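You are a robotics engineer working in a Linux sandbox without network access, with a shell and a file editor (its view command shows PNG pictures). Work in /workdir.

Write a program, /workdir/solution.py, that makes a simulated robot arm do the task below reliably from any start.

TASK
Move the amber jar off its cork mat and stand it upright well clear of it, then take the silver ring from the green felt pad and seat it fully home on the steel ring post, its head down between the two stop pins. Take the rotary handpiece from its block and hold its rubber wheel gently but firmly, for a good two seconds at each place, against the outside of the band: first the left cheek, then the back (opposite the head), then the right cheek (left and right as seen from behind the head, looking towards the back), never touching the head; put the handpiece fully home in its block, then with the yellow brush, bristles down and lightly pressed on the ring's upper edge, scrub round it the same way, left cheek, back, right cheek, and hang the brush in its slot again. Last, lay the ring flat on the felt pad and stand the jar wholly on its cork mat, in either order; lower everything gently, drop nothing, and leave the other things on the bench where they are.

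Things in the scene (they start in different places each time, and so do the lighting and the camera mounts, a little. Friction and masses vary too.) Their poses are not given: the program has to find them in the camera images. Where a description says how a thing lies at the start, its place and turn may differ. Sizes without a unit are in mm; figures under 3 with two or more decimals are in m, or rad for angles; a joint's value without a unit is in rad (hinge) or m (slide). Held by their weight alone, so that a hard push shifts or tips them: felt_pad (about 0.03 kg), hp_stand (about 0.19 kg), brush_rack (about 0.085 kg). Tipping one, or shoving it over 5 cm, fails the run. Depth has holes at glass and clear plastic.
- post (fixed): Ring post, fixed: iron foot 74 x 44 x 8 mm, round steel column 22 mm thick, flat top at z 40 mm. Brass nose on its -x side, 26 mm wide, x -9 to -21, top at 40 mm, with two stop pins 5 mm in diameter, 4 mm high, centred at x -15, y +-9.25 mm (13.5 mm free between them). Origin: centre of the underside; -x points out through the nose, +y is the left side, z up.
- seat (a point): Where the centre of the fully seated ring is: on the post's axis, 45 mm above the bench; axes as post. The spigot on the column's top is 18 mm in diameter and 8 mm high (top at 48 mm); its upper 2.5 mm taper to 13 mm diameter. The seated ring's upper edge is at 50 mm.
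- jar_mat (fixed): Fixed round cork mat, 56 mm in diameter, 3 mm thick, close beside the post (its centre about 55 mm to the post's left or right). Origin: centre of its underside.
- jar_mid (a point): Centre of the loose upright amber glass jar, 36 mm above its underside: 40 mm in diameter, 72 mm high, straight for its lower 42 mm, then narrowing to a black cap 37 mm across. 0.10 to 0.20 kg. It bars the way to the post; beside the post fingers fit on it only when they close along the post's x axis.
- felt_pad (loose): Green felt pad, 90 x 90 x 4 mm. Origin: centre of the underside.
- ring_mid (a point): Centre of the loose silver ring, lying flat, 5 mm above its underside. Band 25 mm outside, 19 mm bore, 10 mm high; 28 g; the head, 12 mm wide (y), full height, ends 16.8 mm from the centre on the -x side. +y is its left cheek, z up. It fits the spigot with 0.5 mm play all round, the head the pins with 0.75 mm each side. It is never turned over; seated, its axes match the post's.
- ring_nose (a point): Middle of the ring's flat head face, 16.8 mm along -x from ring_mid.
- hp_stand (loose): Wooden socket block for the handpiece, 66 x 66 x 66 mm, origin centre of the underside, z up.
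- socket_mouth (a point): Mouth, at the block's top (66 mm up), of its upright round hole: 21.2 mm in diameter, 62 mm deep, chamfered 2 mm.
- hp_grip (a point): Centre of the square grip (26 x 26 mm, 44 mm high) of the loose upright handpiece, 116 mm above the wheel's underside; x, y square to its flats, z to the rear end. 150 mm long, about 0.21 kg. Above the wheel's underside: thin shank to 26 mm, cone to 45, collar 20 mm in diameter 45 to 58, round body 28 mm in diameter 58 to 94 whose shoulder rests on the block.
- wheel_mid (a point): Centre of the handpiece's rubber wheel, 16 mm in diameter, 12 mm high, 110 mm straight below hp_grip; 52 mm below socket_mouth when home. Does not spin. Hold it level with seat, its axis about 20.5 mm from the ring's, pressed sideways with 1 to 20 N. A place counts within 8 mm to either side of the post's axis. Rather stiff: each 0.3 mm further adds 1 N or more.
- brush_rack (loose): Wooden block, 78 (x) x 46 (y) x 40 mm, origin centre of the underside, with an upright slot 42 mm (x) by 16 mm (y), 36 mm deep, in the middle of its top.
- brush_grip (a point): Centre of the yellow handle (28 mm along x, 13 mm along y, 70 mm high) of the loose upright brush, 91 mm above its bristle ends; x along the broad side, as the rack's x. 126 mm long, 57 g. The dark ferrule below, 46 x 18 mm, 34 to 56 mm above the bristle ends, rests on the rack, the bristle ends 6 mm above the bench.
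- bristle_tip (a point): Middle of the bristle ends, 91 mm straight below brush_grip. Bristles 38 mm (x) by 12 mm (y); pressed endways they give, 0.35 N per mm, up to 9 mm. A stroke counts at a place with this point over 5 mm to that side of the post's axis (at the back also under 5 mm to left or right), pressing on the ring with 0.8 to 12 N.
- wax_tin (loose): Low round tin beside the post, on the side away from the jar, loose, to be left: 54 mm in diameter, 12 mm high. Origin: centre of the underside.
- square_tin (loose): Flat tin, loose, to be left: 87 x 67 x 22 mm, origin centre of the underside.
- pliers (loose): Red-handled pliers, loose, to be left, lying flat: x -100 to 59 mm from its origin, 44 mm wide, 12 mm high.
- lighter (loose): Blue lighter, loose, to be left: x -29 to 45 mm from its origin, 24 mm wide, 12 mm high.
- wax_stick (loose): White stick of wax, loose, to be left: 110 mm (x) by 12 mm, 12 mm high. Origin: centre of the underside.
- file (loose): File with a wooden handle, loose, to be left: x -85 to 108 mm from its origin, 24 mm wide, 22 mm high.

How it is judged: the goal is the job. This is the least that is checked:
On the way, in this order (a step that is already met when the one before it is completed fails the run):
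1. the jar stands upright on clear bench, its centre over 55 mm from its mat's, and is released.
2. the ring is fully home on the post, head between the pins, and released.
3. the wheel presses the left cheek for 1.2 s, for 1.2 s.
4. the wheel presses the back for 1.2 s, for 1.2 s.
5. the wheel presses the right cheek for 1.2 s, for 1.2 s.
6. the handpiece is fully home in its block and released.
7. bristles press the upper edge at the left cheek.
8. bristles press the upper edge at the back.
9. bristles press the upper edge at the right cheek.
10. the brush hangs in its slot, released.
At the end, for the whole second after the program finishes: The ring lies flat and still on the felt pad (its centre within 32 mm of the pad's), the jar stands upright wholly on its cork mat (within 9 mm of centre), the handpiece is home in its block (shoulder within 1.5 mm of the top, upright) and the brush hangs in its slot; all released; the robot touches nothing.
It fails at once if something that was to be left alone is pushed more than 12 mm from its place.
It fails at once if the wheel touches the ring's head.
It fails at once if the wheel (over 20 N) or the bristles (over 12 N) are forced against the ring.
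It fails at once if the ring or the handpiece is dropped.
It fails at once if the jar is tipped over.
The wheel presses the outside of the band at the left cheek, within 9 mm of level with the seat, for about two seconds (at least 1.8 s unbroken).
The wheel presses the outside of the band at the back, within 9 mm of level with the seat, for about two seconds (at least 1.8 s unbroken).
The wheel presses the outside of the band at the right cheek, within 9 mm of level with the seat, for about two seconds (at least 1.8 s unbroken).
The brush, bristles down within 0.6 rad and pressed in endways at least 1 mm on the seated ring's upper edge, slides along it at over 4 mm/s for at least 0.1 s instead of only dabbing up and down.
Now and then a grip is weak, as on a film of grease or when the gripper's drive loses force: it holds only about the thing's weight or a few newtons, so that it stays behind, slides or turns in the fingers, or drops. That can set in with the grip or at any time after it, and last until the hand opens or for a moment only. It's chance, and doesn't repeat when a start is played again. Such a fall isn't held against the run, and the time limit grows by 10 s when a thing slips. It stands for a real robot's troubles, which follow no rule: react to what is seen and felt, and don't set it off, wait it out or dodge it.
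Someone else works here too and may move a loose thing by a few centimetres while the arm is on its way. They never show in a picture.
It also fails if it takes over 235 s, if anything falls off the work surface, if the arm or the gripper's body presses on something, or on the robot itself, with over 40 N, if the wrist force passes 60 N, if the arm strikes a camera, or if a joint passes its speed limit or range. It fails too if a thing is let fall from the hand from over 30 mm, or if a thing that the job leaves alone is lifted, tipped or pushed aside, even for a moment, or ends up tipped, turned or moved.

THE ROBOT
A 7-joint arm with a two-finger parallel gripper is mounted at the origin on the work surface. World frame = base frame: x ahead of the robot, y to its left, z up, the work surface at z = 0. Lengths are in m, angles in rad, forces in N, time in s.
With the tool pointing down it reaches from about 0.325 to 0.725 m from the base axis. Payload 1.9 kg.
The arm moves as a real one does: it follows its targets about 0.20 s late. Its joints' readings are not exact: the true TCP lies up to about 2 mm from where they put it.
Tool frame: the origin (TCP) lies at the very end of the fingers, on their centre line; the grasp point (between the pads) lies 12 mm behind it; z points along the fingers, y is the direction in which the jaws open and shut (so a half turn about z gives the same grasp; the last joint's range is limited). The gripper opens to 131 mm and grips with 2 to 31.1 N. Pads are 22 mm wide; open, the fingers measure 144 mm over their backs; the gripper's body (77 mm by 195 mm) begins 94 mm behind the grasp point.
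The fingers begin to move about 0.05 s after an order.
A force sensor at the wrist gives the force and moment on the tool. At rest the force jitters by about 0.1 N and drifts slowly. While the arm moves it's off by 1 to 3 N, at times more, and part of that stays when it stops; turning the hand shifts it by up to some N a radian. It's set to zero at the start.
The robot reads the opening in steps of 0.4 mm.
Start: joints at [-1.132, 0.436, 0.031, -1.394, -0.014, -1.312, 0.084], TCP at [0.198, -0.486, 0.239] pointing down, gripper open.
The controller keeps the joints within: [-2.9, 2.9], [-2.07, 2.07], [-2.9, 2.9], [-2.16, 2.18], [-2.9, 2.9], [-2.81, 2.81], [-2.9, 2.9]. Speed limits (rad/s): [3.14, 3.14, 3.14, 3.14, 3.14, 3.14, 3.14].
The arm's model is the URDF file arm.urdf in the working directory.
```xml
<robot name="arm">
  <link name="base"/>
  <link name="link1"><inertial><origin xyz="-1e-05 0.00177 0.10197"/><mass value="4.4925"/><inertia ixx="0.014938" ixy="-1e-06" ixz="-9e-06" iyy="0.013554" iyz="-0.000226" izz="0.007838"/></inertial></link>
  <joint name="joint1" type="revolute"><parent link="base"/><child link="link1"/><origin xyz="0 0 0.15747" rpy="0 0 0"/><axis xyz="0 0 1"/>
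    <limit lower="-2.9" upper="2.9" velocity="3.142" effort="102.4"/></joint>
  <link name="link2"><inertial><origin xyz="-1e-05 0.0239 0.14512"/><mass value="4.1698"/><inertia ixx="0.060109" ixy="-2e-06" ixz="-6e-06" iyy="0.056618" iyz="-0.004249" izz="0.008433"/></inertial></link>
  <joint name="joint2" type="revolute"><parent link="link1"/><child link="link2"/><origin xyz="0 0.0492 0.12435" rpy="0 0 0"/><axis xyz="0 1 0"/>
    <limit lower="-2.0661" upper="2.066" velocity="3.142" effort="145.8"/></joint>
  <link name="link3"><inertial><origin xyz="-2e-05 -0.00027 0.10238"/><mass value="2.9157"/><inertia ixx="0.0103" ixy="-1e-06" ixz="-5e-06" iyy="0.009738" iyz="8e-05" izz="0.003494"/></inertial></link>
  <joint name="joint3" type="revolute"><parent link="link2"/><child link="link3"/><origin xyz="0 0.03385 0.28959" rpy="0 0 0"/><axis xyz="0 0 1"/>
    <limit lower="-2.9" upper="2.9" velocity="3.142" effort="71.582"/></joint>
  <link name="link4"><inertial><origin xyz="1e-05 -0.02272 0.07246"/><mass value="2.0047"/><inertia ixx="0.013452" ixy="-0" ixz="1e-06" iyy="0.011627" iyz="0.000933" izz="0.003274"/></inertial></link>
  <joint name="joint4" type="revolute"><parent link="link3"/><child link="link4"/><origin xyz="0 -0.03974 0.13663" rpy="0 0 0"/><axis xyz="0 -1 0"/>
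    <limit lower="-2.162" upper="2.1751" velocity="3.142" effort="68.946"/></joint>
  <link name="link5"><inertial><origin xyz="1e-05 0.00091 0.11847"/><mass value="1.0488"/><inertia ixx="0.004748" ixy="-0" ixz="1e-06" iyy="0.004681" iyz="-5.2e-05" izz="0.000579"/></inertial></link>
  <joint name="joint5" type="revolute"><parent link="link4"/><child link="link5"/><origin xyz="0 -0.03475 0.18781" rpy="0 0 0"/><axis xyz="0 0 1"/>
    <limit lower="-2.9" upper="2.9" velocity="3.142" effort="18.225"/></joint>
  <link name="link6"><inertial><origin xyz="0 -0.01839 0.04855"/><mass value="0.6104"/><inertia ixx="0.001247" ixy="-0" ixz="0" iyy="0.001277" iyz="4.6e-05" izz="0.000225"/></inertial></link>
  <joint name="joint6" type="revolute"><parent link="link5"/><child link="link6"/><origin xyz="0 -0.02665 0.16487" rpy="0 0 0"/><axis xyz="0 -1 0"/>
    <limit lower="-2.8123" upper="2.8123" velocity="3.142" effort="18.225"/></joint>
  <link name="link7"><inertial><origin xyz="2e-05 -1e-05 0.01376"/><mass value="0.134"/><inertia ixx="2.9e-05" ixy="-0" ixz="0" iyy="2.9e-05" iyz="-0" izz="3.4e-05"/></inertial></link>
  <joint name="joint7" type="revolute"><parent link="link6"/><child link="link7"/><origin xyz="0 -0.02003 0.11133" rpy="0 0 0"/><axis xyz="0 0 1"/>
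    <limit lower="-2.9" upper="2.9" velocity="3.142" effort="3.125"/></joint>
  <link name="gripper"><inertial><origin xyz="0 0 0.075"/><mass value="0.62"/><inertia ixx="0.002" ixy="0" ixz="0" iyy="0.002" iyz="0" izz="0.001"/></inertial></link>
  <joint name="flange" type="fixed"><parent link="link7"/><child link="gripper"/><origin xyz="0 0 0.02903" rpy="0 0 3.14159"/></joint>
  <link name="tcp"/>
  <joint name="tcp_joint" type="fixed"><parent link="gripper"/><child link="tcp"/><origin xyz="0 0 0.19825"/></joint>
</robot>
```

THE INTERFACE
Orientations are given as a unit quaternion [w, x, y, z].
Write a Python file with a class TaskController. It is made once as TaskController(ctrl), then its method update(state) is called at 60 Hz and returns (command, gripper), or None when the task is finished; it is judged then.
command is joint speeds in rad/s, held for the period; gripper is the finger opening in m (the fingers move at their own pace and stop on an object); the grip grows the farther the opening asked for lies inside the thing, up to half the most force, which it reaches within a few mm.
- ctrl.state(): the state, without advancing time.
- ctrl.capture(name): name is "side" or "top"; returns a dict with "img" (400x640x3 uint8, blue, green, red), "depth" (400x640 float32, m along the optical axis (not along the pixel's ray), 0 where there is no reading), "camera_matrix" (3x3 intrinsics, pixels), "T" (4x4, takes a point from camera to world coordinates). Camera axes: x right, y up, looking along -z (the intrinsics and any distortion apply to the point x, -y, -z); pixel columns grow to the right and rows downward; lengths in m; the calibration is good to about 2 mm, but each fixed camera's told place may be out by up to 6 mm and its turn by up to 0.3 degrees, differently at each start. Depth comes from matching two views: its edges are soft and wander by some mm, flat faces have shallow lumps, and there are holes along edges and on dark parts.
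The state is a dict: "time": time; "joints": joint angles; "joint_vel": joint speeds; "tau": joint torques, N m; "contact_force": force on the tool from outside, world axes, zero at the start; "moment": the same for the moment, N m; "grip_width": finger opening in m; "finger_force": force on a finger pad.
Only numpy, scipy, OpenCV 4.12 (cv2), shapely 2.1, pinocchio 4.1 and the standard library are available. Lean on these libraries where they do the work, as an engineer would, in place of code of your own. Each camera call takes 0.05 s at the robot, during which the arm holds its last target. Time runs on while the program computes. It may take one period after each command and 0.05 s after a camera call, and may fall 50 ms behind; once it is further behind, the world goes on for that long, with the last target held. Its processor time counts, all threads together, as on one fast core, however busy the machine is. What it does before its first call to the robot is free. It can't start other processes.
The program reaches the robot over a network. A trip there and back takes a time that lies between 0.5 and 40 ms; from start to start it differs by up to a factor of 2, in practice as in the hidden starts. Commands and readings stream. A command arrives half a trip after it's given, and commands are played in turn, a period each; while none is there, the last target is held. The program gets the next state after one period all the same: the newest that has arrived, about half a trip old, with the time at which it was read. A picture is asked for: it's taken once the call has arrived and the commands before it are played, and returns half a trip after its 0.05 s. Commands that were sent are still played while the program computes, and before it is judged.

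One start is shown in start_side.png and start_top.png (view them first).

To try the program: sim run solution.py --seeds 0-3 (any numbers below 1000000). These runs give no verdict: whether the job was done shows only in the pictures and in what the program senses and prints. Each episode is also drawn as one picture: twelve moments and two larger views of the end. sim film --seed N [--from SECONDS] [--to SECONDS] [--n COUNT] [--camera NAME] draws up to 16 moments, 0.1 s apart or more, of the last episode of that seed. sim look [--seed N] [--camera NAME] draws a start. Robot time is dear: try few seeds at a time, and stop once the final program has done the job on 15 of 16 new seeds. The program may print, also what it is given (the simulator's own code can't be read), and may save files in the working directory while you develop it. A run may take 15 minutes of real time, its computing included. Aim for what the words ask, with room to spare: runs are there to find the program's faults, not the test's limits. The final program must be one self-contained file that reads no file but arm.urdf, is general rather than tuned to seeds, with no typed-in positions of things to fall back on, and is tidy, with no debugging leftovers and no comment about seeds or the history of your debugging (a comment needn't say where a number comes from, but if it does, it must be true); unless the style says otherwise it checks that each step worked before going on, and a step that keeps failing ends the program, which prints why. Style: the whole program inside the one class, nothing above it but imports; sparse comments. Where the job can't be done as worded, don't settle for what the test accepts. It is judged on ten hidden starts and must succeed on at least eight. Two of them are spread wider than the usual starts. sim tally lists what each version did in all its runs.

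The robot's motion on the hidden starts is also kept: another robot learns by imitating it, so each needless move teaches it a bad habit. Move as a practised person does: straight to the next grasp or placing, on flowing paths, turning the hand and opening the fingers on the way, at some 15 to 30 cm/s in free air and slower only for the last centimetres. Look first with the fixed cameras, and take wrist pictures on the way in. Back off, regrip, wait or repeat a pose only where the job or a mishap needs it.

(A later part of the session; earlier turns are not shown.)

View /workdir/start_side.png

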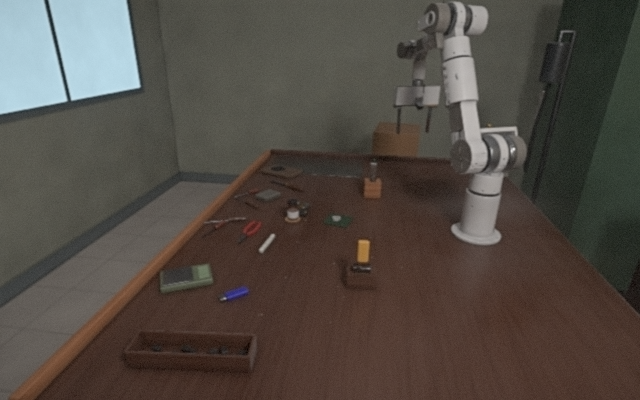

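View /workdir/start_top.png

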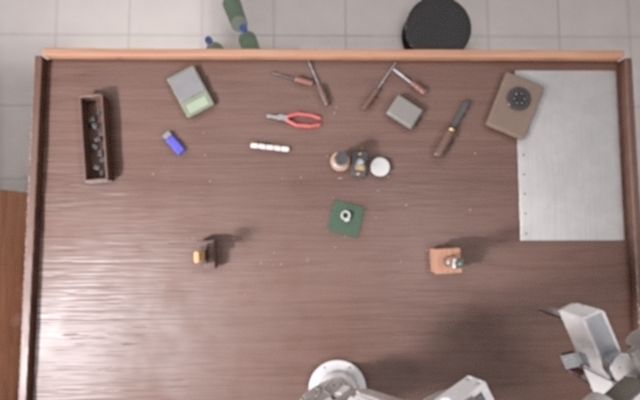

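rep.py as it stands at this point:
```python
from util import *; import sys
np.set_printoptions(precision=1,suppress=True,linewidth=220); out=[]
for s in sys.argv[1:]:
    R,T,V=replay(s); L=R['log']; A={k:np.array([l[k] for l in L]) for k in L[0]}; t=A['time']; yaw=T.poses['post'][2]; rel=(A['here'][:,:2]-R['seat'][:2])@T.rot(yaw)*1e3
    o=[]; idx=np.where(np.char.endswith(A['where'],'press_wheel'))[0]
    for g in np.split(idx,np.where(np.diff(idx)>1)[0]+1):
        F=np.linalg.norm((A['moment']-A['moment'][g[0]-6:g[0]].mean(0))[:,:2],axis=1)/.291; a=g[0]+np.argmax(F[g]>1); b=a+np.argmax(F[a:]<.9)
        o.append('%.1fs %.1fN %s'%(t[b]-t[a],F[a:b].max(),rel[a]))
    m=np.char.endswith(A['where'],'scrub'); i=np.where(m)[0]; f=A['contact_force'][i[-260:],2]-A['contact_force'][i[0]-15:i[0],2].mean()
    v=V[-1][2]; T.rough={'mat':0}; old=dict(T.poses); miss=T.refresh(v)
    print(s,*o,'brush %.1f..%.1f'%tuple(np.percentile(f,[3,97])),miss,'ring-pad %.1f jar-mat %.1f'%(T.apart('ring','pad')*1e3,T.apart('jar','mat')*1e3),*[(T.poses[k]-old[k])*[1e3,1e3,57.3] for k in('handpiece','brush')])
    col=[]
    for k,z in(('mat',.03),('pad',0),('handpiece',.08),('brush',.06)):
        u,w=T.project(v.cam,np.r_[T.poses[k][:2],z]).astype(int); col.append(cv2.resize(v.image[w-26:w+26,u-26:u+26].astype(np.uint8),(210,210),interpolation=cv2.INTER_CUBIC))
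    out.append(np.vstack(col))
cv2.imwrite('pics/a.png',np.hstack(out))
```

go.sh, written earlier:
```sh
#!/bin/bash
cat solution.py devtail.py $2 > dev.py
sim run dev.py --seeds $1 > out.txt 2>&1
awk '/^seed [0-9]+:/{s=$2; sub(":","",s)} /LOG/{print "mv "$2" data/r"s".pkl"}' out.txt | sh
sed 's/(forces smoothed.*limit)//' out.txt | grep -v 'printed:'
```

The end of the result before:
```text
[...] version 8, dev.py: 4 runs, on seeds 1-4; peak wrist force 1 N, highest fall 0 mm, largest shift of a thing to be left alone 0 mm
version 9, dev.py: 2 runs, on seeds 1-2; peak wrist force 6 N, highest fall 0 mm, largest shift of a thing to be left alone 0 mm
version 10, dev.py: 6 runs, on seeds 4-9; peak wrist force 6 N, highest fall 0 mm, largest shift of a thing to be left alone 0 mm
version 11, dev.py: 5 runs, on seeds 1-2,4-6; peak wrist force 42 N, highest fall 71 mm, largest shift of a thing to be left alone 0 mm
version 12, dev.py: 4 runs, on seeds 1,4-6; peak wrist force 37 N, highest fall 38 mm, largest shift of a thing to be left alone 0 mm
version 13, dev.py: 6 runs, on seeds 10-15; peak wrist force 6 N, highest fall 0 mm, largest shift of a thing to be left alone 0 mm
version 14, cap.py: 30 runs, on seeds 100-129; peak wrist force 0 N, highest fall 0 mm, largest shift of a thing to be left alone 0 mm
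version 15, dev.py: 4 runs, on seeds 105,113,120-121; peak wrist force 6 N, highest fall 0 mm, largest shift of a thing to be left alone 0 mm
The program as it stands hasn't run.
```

```bash
cd /workdir && sed -n 318,668p solution.py
```

```bash
cd /workdir && time sim run solution.py --seeds 200-203
```

```text
            yield from self.wait(0.05)
            yield from self.close("handpiece")
            way = -way

    def set_down(self, goal, rise=0.008):
        yield from self.hop(goal + (0.005 + 0.008 * self.slipped) * self.UP, rise, 0.005, end_speed=0.012)
        left, _ = yield from self.lower(goal[2], 0.012)
        if left < -0.0028 and not self.slipped:
            raise self.Mishap(f"the {self.held} did not touch down")
        yield from self.release()

    def stow(self, search=False):
        """Puts the held tool home and returns how far it had slid down in the fingers."""
        name, holder = self.held, self.HOLDER[self.held]
        depth, slack = self.TOP[holder] - self.STOWED_TIP[name], 0.75 * self.ABOVE[name] * self.slipped
        self.refresh(self.look("top"))
        home = self.origin + np.insert(self.poses[holder] - self.poses[name], 2, 0.0)
        rise = max(self.TOP["post"] + self.hang + slack + 0.008 - self.x[2], 0.005)
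        yield from self.hop(home + (depth + slack + 0.004) * self.UP, rise, 0.02, end_speed=0.025,
                            check=lambda: self.check_place(holder))
        across, pitch = ([(0, 0.0028), (0, -0.0028)], 0.0035) if name == "brush" else ([], 0.006)
        for shift in [(0, 0), *across, *((pitch * k, 0) for k in (1, -1, 2, -2, 3, -3))]:
            if any(shift):
                above = np.r_[home[:2] + self.rot(home[3]) @ shift, self.here[2] + 0.011, home[3]]
                yield from self.follow([self.x, np.r_[self.x[:2], above[2:]], above])
            left, springy = yield from self.lower(home[2], 0.03 if self.slipped or any(shift) else 0.045)
            if left < depth - 0.012 or (name == "brush" and self.slipped and not springy):
                self.poses[name] = self.poses[holder].copy()
                yield from self.release()
                return left
            if not search:
                raise self.Moved(f"the {name} missed its {holder}")
        raise self.Mishap(f"the {name} will not go into its {holder}")

    def release(self):
        name, self.held, self.hang = self.held, None, 0.0
        if name not in self.HOLDER:
            self.note_under_hand(name)
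        self.x[2] = self.here[2]
        self.rise, self.opening = self.ABOVE[name] + 0.015, self.OPENING[name]
        for _ in range(60):
            yield
            if self.state["grip_width"] > self.WIDTH[name] + 0.008:
                return
        raise self.Mishap("the fingers do not open")

    def note_under_hand(self, name):
        self.poses[name] = np.r_[self.to_camera(self.here[:2]), self.x[3]]
        self.rough[name] = self.poses[name][:2] if name == "jar" else np.inf

    def lost(self):
        return self.state["grip_width"] < self.WIDTH[self.held] - 0.009

    def recover(self, trouble):
        """Gets the hand empty; then, unless the thing is known to stand between the fingers, looks again."""
        name, known = self.held, isinstance(trouble, self.Slip)
        lift = self.here - self.origin if name else None
        at_origin = name and known and np.linalg.norm(lift[:2]) < 0.003 and lift[2] < self.ABOVE[name] + 0.01
        if at_origin:
            self.x = self.origin + max(lift[2], 0.0) * self.UP
        yield from self.settle()
        self.slipped |= not isinstance(trouble, self.Moved)
        if name and self.lost():
            self.held, self.hang, self.opening = None, 0.0, self.OPENING[name]
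            known = at_origin or name in self.HOLDER and np.linalg.norm(lift[:2]) < 0.015
            if name not in self.HOLDER:
                self.note_under_hand(name)
        elif at_origin or name == "jar":
            floor = self.origin[2] if at_origin else self.hang
            if self.here[2] > floor + 0.001:
                yield from self.lower(floor, 0.02, limit=0.001)
            yield from self.release()
            known = True
        elif name == "ring":
            yield from self.lay_ring()
            known = False
        elif name:
            if not known:
                yield from self.look_for(self.HOLDER[name])
            yield from self.stow(search=True)
            known = True
        else:
            self.opening = max(self.opening, self.OPENING[self.wanted])
        yield from self.wait(0.1)
        if not known:
            yield from self.look_for(self.wanted)

    def look_for(self, name):
        """Swings the arm aside until the top camera has a clear view of the thing."""
        xy = self.poses[name][:2]
        bearing, now = np.arctan2(xy[1], xy[0]), np.arctan2(self.x[1], self.x[0])
        swings = (0.5, 0.85, -0.65) if now - bearing > 0.3 * bearing - 0.05 else (-0.65, -0.95, 0.5)
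        for swing in swings:
            aside = np.clip(np.linalg.norm(self.x[:2]), 0.38, 0.5) * self.rot(bearing + swing)[:, 0]
            z = max(self.x[2], 0.13 + max(self.hang, 0.05))
            yield from self.hop(np.r_[aside, z, self.x[3]], max(0.02, self.rise), 0.0)
            yield from self.wait(0.15)
            view = self.look("top", frames=2)
            if name not in self.refresh(view) and not self.hidden(name, view, self.poses[name][:2], margin=16):
                return

    def lower(self, home, speed, limit=0.007):
        """Goes down until the held thing is carried; returns the height left above home and whether it met a spring."""
        load = 3.2 if self.held in ("jar", "handpiece") else 2.0
        zero, loaded, touch = self.wrench(), 0.0, self.here[2]
        for _ in range(int(10 / self.DT)):
            force, left = self.force(zero), self.here[2] - home
            self.comply(force, load, np.clip(3.0 * (self.x[2] - home), 0.007, speed))
            loaded = loaded + self.DT if force[2] > 0.7 * load else 0.0
            touch = self.here[2] if force[2] < 0.6 else touch
            if loaded > (0.04 if left < 0.001 else 0.4) or left < -limit:
                break
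            yield from self.tick()
        return left, touch - self.here[2] > 0.0018

    def comply(self, force, load, speed):
        """One period of pressing down with a given load while giving way sideways."""
        if force[2] < 0.6 * load:
            self.x[2] -= speed * self.DT
        else:
            self.x[2] = max(self.x[2] + 0.0006 * np.clip(force[2] - load, -3, 3) * self.DT, self.here[2] - 0.0008)
        side = force[:2] - np.clip(force[:2], -0.25, 0.25)
        self.x[:2] += np.clip(0.002 * side, -0.006, 0.006) * self.DT

    def wrench(self, count=15):
        return np.mean(list(self.wrenches)[-count:], axis=0)

    def force(self, zero):
        # The side force comes from the moment, which is far quieter than the force reading.
        wrench, lever = self.wrench(3) - zero, self.FLANGE + self.hang
        return np.array([-wrench[4] / lever, wrench[3] / lever, wrench[2]])

    # ---- Motion ----

    def forward(self, q):
        pin.framesForwardKinematics(self.model, self.data, q)
        return self.data.oMf[self.tcp].copy()

    def inverse(self, x):
        q, turn = self.q.copy(), pin.rpy.rpyToMatrix(np.pi, 0.0, x[3])
        for _ in range(2):
            now = self.forward(q)
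            jac = pin.computeFrameJacobian(self.model, self.data, q, self.tcp, pin.LOCAL_WORLD_ALIGNED)
            jac = np.vstack([jac, np.eye(7)[2]])
            error = np.r_[x[:3] - now.translation, pin.log3(turn @ now.rotation.T), -0.005 * q[2]]
            q += np.linalg.solve(jac.T @ jac + 1e-5 * np.eye(7), jac.T @ error)
        return np.clip(q, self.model.lowerPositionLimit + 0.02, self.model.upperPositionLimit - 0.02)

    def tick(self):
        yield
        if self.held and self.lost():
            raise self.Slip(f"the {self.held} is gone from the fingers")
        if self.held and not self.slipped:
            if max(self.squeezes) < self.FIRM or self.state["grip_width"] < self.WIDTH[self.held] - 0.0025:
                raise self.Slip(f"the grip on the {self.held} gave way")

    def wait(self, seconds):
        for _ in range(round(seconds / self.DT)):
            yield from self.tick()

    def settle(self):
        for _ in range(50):
            yield
            if self.heights[-1] > self.heights[-2] + 0.0001:
                self.x[2] = max(self.x[2], self.here[2])
            if np.linalg.norm((self.x - self.here)[:3]) < 0.002 and np.ptp(self.heights) < 0.0005:
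                return

    def hop(self, goal, rise, drop, end_speed=0.0, opening=None, check=None):
        """Straight up by rise, over what is in the way in one curve, straight down by drop."""
        start = self.x.copy()
        span = np.linalg.norm((goal - start)[:2])
        bend, arch = min(0.5, 0.09 / max(span, 1e-6)), min(0.025, span / 4)
        leave, enter = np.array([0, start[2] + rise]), np.array([1, goal[2] + drop])
        first, second = leave + [0, arch if rise else 0], enter + [0, arch if drop else 0]
        u = np.linspace(0, 1, 30)[:, None]
        obstacles = self.obstacles(start, goal)
        for _ in range(25):
            a, b = first + bend * (second - first), second + bend * (first - second)
            curve = np.vstack([[0, start[2]], (1 - u) ** 2 * leave + 2 * u * (1 - u) * first + u ** 2 * a, a + u * (b - a),
                               (1 - u) ** 2 * b + 2 * u * (1 - u) * second + u ** 2 * enter, [1, goal[2]]])
            path = start + curve[:, :1] * (goal - start)
            path[:, 2] = curve[:, 1]
            short = np.zeros(len(path))
            for xy, radius, height in obstacles:
                short = np.maximum(short, (np.linalg.norm(path[:, :2] - xy, axis=1) < radius) * (height - path[:, 2]))
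            if short.max() <= 0:
                break
            along = curve[short.argmax(), 0]
            first[1] += 0.012 * (1 - along)
            second[1] += 0.012 * along

        def on_the_way(done, left):
            nonlocal check
            if opening and (done > rise + 0.05 or left < drop + 0.02):
                self.opening = opening
            if check and left < drop + 0.01:
                check()
                check = None
        self.rise = 0.0
        yield from self.follow(path, end_speed, on_the_way=on_the_way)

    def obstacles(self, start, goal):
        """Discs (centre, radius, least TCP height) to be cleared by the fingers or their load, and by the hand's body."""
        found = []
        for name, radius in self.RADIUS.items():
            if name == self.held:
                name = self.HOLDER.get(name)
            if name:
                xy, top = self.to_arm(self.poses[name][:2]), self.TOP[name]
                room = min(np.linalg.norm(xy - start[:2]), np.linalg.norm(xy - goal[:2])) - 0.015
                margin = 0.035 if self.held in self.HOLDER else 0.015
                if room > 0.02:
                    found.append((xy, min(room, radius + (0.03 if self.held else 0.05)), top + self.hang + margin))
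                    found.append((xy, min(room, 0.125), top - 0.09))
        return found

    def follow(self, path, end_speed=0.0, speed=SPEED, on_the_way=None):
        """Runs along the path, slowing for its bends and its end; stops on a bump."""
        path, scale = np.array(path), np.array([1, 1, 1, self.TURN_RADIUS])
        along = np.r_[0, np.cumsum(np.linalg.norm(np.diff(path, axis=0) * scale, axis=1) + 1e-7)]
        s = np.linspace(0, along[-1], int(along[-1] / 0.002) + 8)
        points = np.column_stack([np.interp(s, along, column) for column in path.T])
        bend = np.linalg.norm(np.gradient(np.gradient(points * scale, s, axis=0), s, axis=0), axis=1)
        limit = np.minimum(speed, np.sqrt(self.ACCEL / (abs(ndimage.uniform_filter1d(bend, 5)) + 1e-6)))
        limit = np.minimum(limit, max(end_speed, 0.02) + np.interp(s[-1] - s, [0, 0.025, 0.05, 0.1], [0, 0.085, 0.13, 0.28]))
        limit[0], limit[-1] = 0.0, end_speed
        v = np.sqrt((limit ** 2 + 2 * self.ACCEL * abs(s[:, None] - s)).min(axis=1))
        times = np.r_[0, np.cumsum(2 * np.diff(s) / (v[1:] + v[:-1]))]
        for t in np.arange(self.DT, times[-1] + self.DT, self.DT):
            done = np.interp(t, times, s)
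            self.x = np.array([np.interp(done, along, column) for column in path.T])
            yield from self.tick()
            jolt = self.force(np.mean(list(self.wrenches)[:6], axis=0))
            touched = not self.held and self.state["finger_force"] > 0.3
            if t > 0.6 and (touched or np.linalg.norm(jolt) > 6.5) or np.linalg.norm(jolt) > 20:
                self.x = np.r_[self.here[:3], self.nearest(self.here[3], self.x[3], 2 * np.pi)] + 0.01 * self.UP
                self.rise = 0.05
                raise self.Mishap("bumped into something")
            if on_the_way:
                on_the_way(done, s[-1] - done)

    def apart(self, one, other):
        return np.linalg.norm((self.poses[one] - self.poses[other])[:2])

    def target(self, name, z, yaw=None):
        pose = self.poses[name]
        return np.r_[self.to_arm(pose[:2]), z, pose[2] if yaw is None else yaw]

    def around(self, angle, radius, z, turn=0.0):
        yaw = self.poses["post"][2]
        return np.r_[self.seat[:2] + radius * self.rot(yaw + angle)[:, 0], z, yaw + turn]

    @staticmethod
    def nearest(angle, wanted, period):
        return angle + period * round((wanted - angle) / period)

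    @staticmethod
    def rot(angle):
        return np.array([[np.cos(angle), -np.sin(angle)], [np.sin(angle), np.cos(angle)]])

    def free_spot(self, view):
        """Clear bench for the jar: near, reached over clear bench, and off the later routes to the post."""
        jar, ring, post, handpiece, brush = (self.poses[name][:2] for name in ("jar", "ring", "post", "handpiece", "brush"))
        height = cv2.GaussianBlur(np.nan_to_num(view.points[..., 2]), (0, 0), 1.2)
        taken = view.points[((height > 0.0055) | self.green(view)) & np.isfinite(view.depth)][::2, :2]
        others = spatial.cKDTree(taken[np.linalg.norm(taken - jar, axis=1) > 0.04])
        spots = jar + np.mgrid[-0.3:0.3:0.012, -0.3:0.3:0.012].reshape(2, -1).T
        spots = spots[abs(np.linalg.norm(spots, axis=1) - 0.525) < 0.16]

        def room(xy):
            return np.minimum(others.query(xy, distance_upper_bound=0.07)[0], 0.07)

        def distance(*corners):
            return shapely.distance(shapely.points(spots), shapely.LineString(corners + corners))
        way = np.min([room(jar + u * (spots - jar)) for u in (0.2, 0.4, 0.6, 0.8)], axis=0)
        needs = [0.055 - room(spots), 0.10 - distance(jar), 0.11 - distance(post),
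                 0.135 - distance(handpiece), 0.135 - distance(brush)]
        wishes = [2 * (0.022 - way)] + [0.06 - distance(thing, post) for thing in (ring, handpiece, brush)]
        cost = distance(jar) + distance(ring) + 30 * np.maximum(needs, 0).sum(axis=0) + 4 * np.maximum(wishes, 0).sum(axis=0)
        return spots[cost.argmin()]

    # ---- Seeing ----

    def look(self, camera, frames=1):
        shots = [self.ctrl.capture(camera) for _ in range(frames)]
        depths = np.array([shot["depth"] for shot in shots])
        count = (depths > 0).sum(axis=0, dtype=np.float32)
        depth = depths.sum(axis=0) / np.where(count > 0, count, np.nan)
        if camera not in self.cameras:
            self.cameras[camera] = self.levelled(shots[0], depth)
        cam = self.cameras[camera]
        image = np.mean([shot["img"] for shot in shots], axis=0, dtype=np.float32)
        return SimpleNamespace(cam=cam, image=image, depth=depth, points=cam.eye + cam.rays * depth[..., None])

    @staticmethod
    def levelled(shot, depth):
        """The camera, its tilt and height corrected so that the bench lies at z = 0."""
        matrix, turn, eye = shot["camera_matrix"], shot["T"][:3, :3], shot["T"][:3, 3]
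        v, u = np.indices(depth.shape)
        rays = np.dstack([(u - matrix[0, 2]) / matrix[0, 0], (matrix[1, 2] - v) / matrix[1, 1], -np.ones(u.shape)])
        p = eye + (rays * depth[..., None])[::2, ::2].reshape(-1, 3) @ turn.T
        p = p[(abs(p - [0.45, 0, 0]) < [0.3, 0.5, 0.025]).all(axis=1)]
        terms, plane = np.c_[p[:, :2] - eye[:2], np.ones(len(p))], [0, 0, np.median(p[:, 2])]
        for tolerance in (0.008, 0.005, 0.004, 0.004):
            flat = abs(terms @ plane - p[:, 2]) < tolerance
            plane = np.linalg.lstsq(terms[flat], p[flat, 2], rcond=None)[0]
        turn = pin.exp3(np.array([-plane[1], plane[0], 0])) @ turn
        eye = np.float32(eye - [0, 0, plane[2]])
        return SimpleNamespace(matrix=matrix, turn=turn, eye=eye, rays=np.float32(rays @ turn.T))

    @staticmethod
    def project(cam, points):
        p = (points - cam.eye) @ cam.turn
        return cam.matrix[:2, 2] + p[..., :2] / p[..., 2:] * [-cam.matrix[0, 0], cam.matrix[1, 1]]

    def mark(self, view):
        """Ties the top camera to the arm by the grey panel on the back of the resting gripper."""
        back = self.hand.act(np.array([0, 0, -self.FLANGE]))
        z = back[2] * 1000
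        parts = [self.box(-22, 22, 97, z, z, 1), self.box(-18, 18, 93.5, z, z, 2)]
        shape = SimpleNamespace(parts=parts, shaded=[2], rim=0, grain=12, period=0.0)
        offset = view.points - np.float32(back)
        wrist = (offset[..., 2] > 0.022) | ((np.hypot(offset[..., 0], offset[..., 1]) < 0.036) & (offset[..., 2] > -0.1))
        pose = np.r_[back[:2], self.here[3]]
        pose[:2] = expected = self.to_camera(pose[:2])
        for _ in range(1 if self.marks else 2):
            pose, _ = self.fit(view, shape, pose, 5, wrist)
        if not self.marks or np.linalg.norm(pose[:2] - expected) < (0.004 if len(self.marks) > 1 else 0.008):
            self.marks.append((pose[:2], back[:2] - pose[:2], 0.0008))

    def to_arm(self, xy):
        """Camera position to arm position: shift, turn and scale from the marks, the nearest counting most."""
        normal, rhs = np.diag(1 / np.array([0.006, 0.006, 0.005, 0.003]) ** 2), np.zeros(4)
        for seen, shift, error in self.marks:
            dx, dy = seen - xy
            rows = np.array([[1, 0, dx, -dy], [0, 1, dy, dx]])
            weight = 1 / (error ** 2 + 0.003 ** 2 * (dx * dx + dy * dy))
            normal, rhs = normal + weight * rows.T @ rows, rhs + weight * rows.T @ shift
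        return xy + np.linalg.solve(normal, rhs)[:2]

    def to_camera(self, xy):
        return 2 * xy - self.to_arm(xy)

    @staticmethod
    def green(view):
        blue, green, red = cv2.split(cv2.blur(view.image, (3, 3)))
        return (green > red + 1) & (green > blue + 4) & ~(abs(view.points[..., 2]) > 0.025)

    def candidates(self, name, view):
        """Rough positions of whatever looks like the thing from above."""
```

```text
seed 200: ran (70.88 s, 0.89 s of it while the program computed)
  peaks (forces smoothed over 0.04 s; joint_speed as a share of its limit): {'wrist_N': 5.62, 'joint_speed': 0.54}
  printed:
    scrub at 43.7 s: the grip on the brush gave way
seed 201: ran (68.71 s, 0.81 s of it while the program computed)
  peaks (forces smoothed over 0.04 s; joint_speed as a share of its limit): {'wrist_N': 5.39, 'joint_speed': 0.54}
  printed:
    seat_ring at 11.2 s: the grip on the ring gave way
    polish at 19.3 s: the grip on the handpiece gave way
seed 202: ran (70.82 s, 0.88 s of it while the program computed)
  peaks (forces smoothed over 0.04 s; joint_speed as a share of its limit): {'wrist_N': 5.76, 'joint_speed': 0.55}
seed 203: ran (79.09 s, 0.93 s of it while the program computed)
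  peaks (forces smoothed over 0.04 s; joint_speed as a share of its limit): {'wrist_N': 13.28, 'joint_speed': 0.54}
  printed:
    polish at 35.3 s: the handpiece missed its block
seed 200 drawn, picture: /workdir/pics/film_88_200.png
seed 201 drawn, picture: /workdir/pics/film_88_201.png
seed 202 drawn, picture: /workdir/pics/film_88_202.png
seed 203 drawn, picture: /workdir/pics/film_88_203.png
4 run

real	1m50.157s
user	0m0.032s
sys	0m0.004s
```

View /workdir/pics/film_88_203.png

```bash
cd /workdir && ./go.sh 203 audit.py; python3 rep.py 203; cat show.py
```

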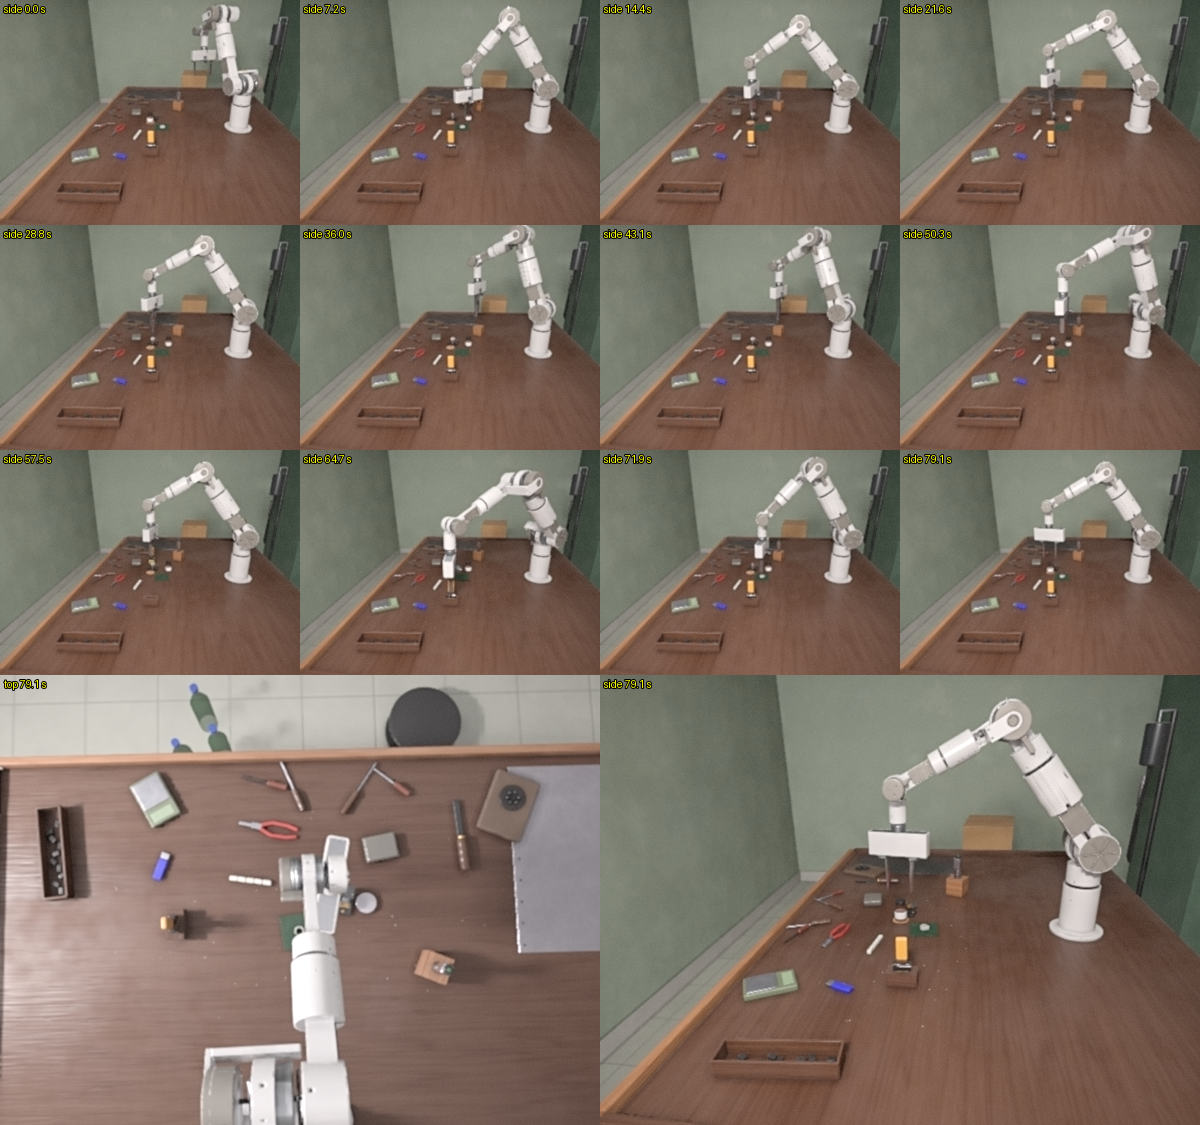

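```text
seed 203: ran (80.43 s, 1.04 s of it while the program computed)
  peaks : {'wrist_N': 5.48, 'joint_speed': 0.54}
    polish at 17.7 s: the grip on the handpiece gave way
    scrub at 43.9 s: the grip on the brush gave way
    LOG data/run_3570540.pkl t=78.9 j 0.2 | SEAT 0.3 1.6s [ 0.1 -0.3  0. ] | SQ 27.5>27.5 way -1 turn 0 | SQ 27.1>27.1 way -1 turn 0 | h 0.0 | b 3.3 | b 0.2 | r 0.3 | j 0.3
    WEAK 43.85-43.92 brush job/scrub/hop/follow ff 5.0
seed 203 drawn, picture: /workdir/pics/film_89_203.png
1 run
203 2.5s 5.7N [-0.1 18.9] 2.5s 5.9N [18.3 -0. ] 2.7s 5.6N [  0.1 -20.8] brush 1.7..2.5 [] ring-pad 3.6 jar-mat 2.9 [ 1.  -0.6 -0.2] [0.9 0.5 1.9]
from util import *; import sys
np.set_printoptions(precision=1,suppress=True,linewidth=200)
R=pickle.load(open(f'data/r{sys.argv[1]}.pkl','rb')); L=R['log']; A={k:np.array([l[k] for l in L]) for k in L[0]}; t=A['time']
a,b=(map(float,sys.argv[2:4]) if len(sys.argv)>2 else (0,999))
ev=list(R['ev'])+[(t[i],f"{A['where'][i]} {A['here'][i][:4]*[1e3,1e3,1e3,57.3]}") for i in range(1,len(t)) if A['where'][i]!=A['where'][i-1]]
for e in sorted(ev):
    if a<=e[0]<=b: print('%.2f'%e[0],e[1])
m=(t>=a)&(t<=b); h=A['here'][m]; x=A['x'][m]
plot(t[m],[('xy',np.c_[h[:,:2]-h[-1,:2],x[:,:2]-h[-1,:2]]*1e3),('z',np.c_[h[:,2],x[:,2]]*1e3),('yaw',h[:,3]*57.3),('F',A['contact_force'][m]),('M',A['moment'][m]),('w',A['grip_width'][m]*1e3),('ff',A['finger_force'][m])],sys.argv[4] if len(sys.argv)>4 else 'pics/a.png')
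```

```bash
cd /workdir && python3 show.py 203 15.5 22 pics/a.png; python3 show.py 203 22 41 pics/b.png
```

View /workdir/pics/a.png

View /workdir/pics/b.png

```text
16.50 job/polish/pick/wait [ 384.1 -297.8  111.5  -25.3]
16.65 job/polish/pick/close [ 384.1 -297.9  108.4  -25.3]
16.65 mark 5 [ 3.843e+02 -2.929e+02 -2.000e-01 -5.000e+00  8.000e-01] 0.04s
17.72 job/polish/hop/follow [ 384.2 -297.9  107.2  -25.3]
17.73 job/recover/settle [ 384.2 -297.9  107.2  -25.3]
17.75 job/recover/release [ 384.2 -297.9  107.2  -25.3]
17.88 job/recover/wait [ 383.9 -298.   106.6  -25.3]
17.98 job/polish/pick/follow [ 383.9 -298.   106.7  -25.3]
18.02 job/polish/pick/wait [ 383.8 -298.   106.6  -25.3]
18.17 job/polish/pick/close [ 383.8 -298.   106.6  -25.3]
18.17 mark 6 [ 3.840e+02 -2.929e+02 -1.000e-01 -5.100e+00  8.000e-01] 0.04s
18.53 job/polish/hop/follow [ 383.6 -297.9  106.6  -25.3]
20.98 job/polish/press_wheel/wait [564.3 -53.5 144.4 -19.1]
21.08 job/polish/press_wheel [564.4 -53.3 142.1 -19.1]
23.95 job/polish/follow [562.5 -60.1 139.7 -19.1]
25.78 job/polish/press_wheel/wait [585.3 -83.9 140.1 -90.5]
25.88 job/polish/press_wheel [584.7 -82.9 140.1 -91.3]
28.90 job/polish/follow [576.5 -78.8 140.5 -91.8]
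30.75 job/polish/press_wheel/wait [ 554.1 -103.7  139.2  -20.7]
30.85 job/polish/press_wheel [ 554.5 -102.8  139.7  -19.8]
33.65 job/polish/follow [556.7 -94.8 140.3 -19.1]
33.90 job/polish/stow/hop/follow [556.7 -95.1 140.3 -19. ]
35.89 job/polish/stow/lower/lower [ 384.4 -297.3  176.7  -25.2]
38.17 job/polish/stow/release [ 384.  -298.   107.   -25.3]
38.31 job/scrub/pick/hop/follow [ 384.6 -298.7  106.7  -25.3]
```

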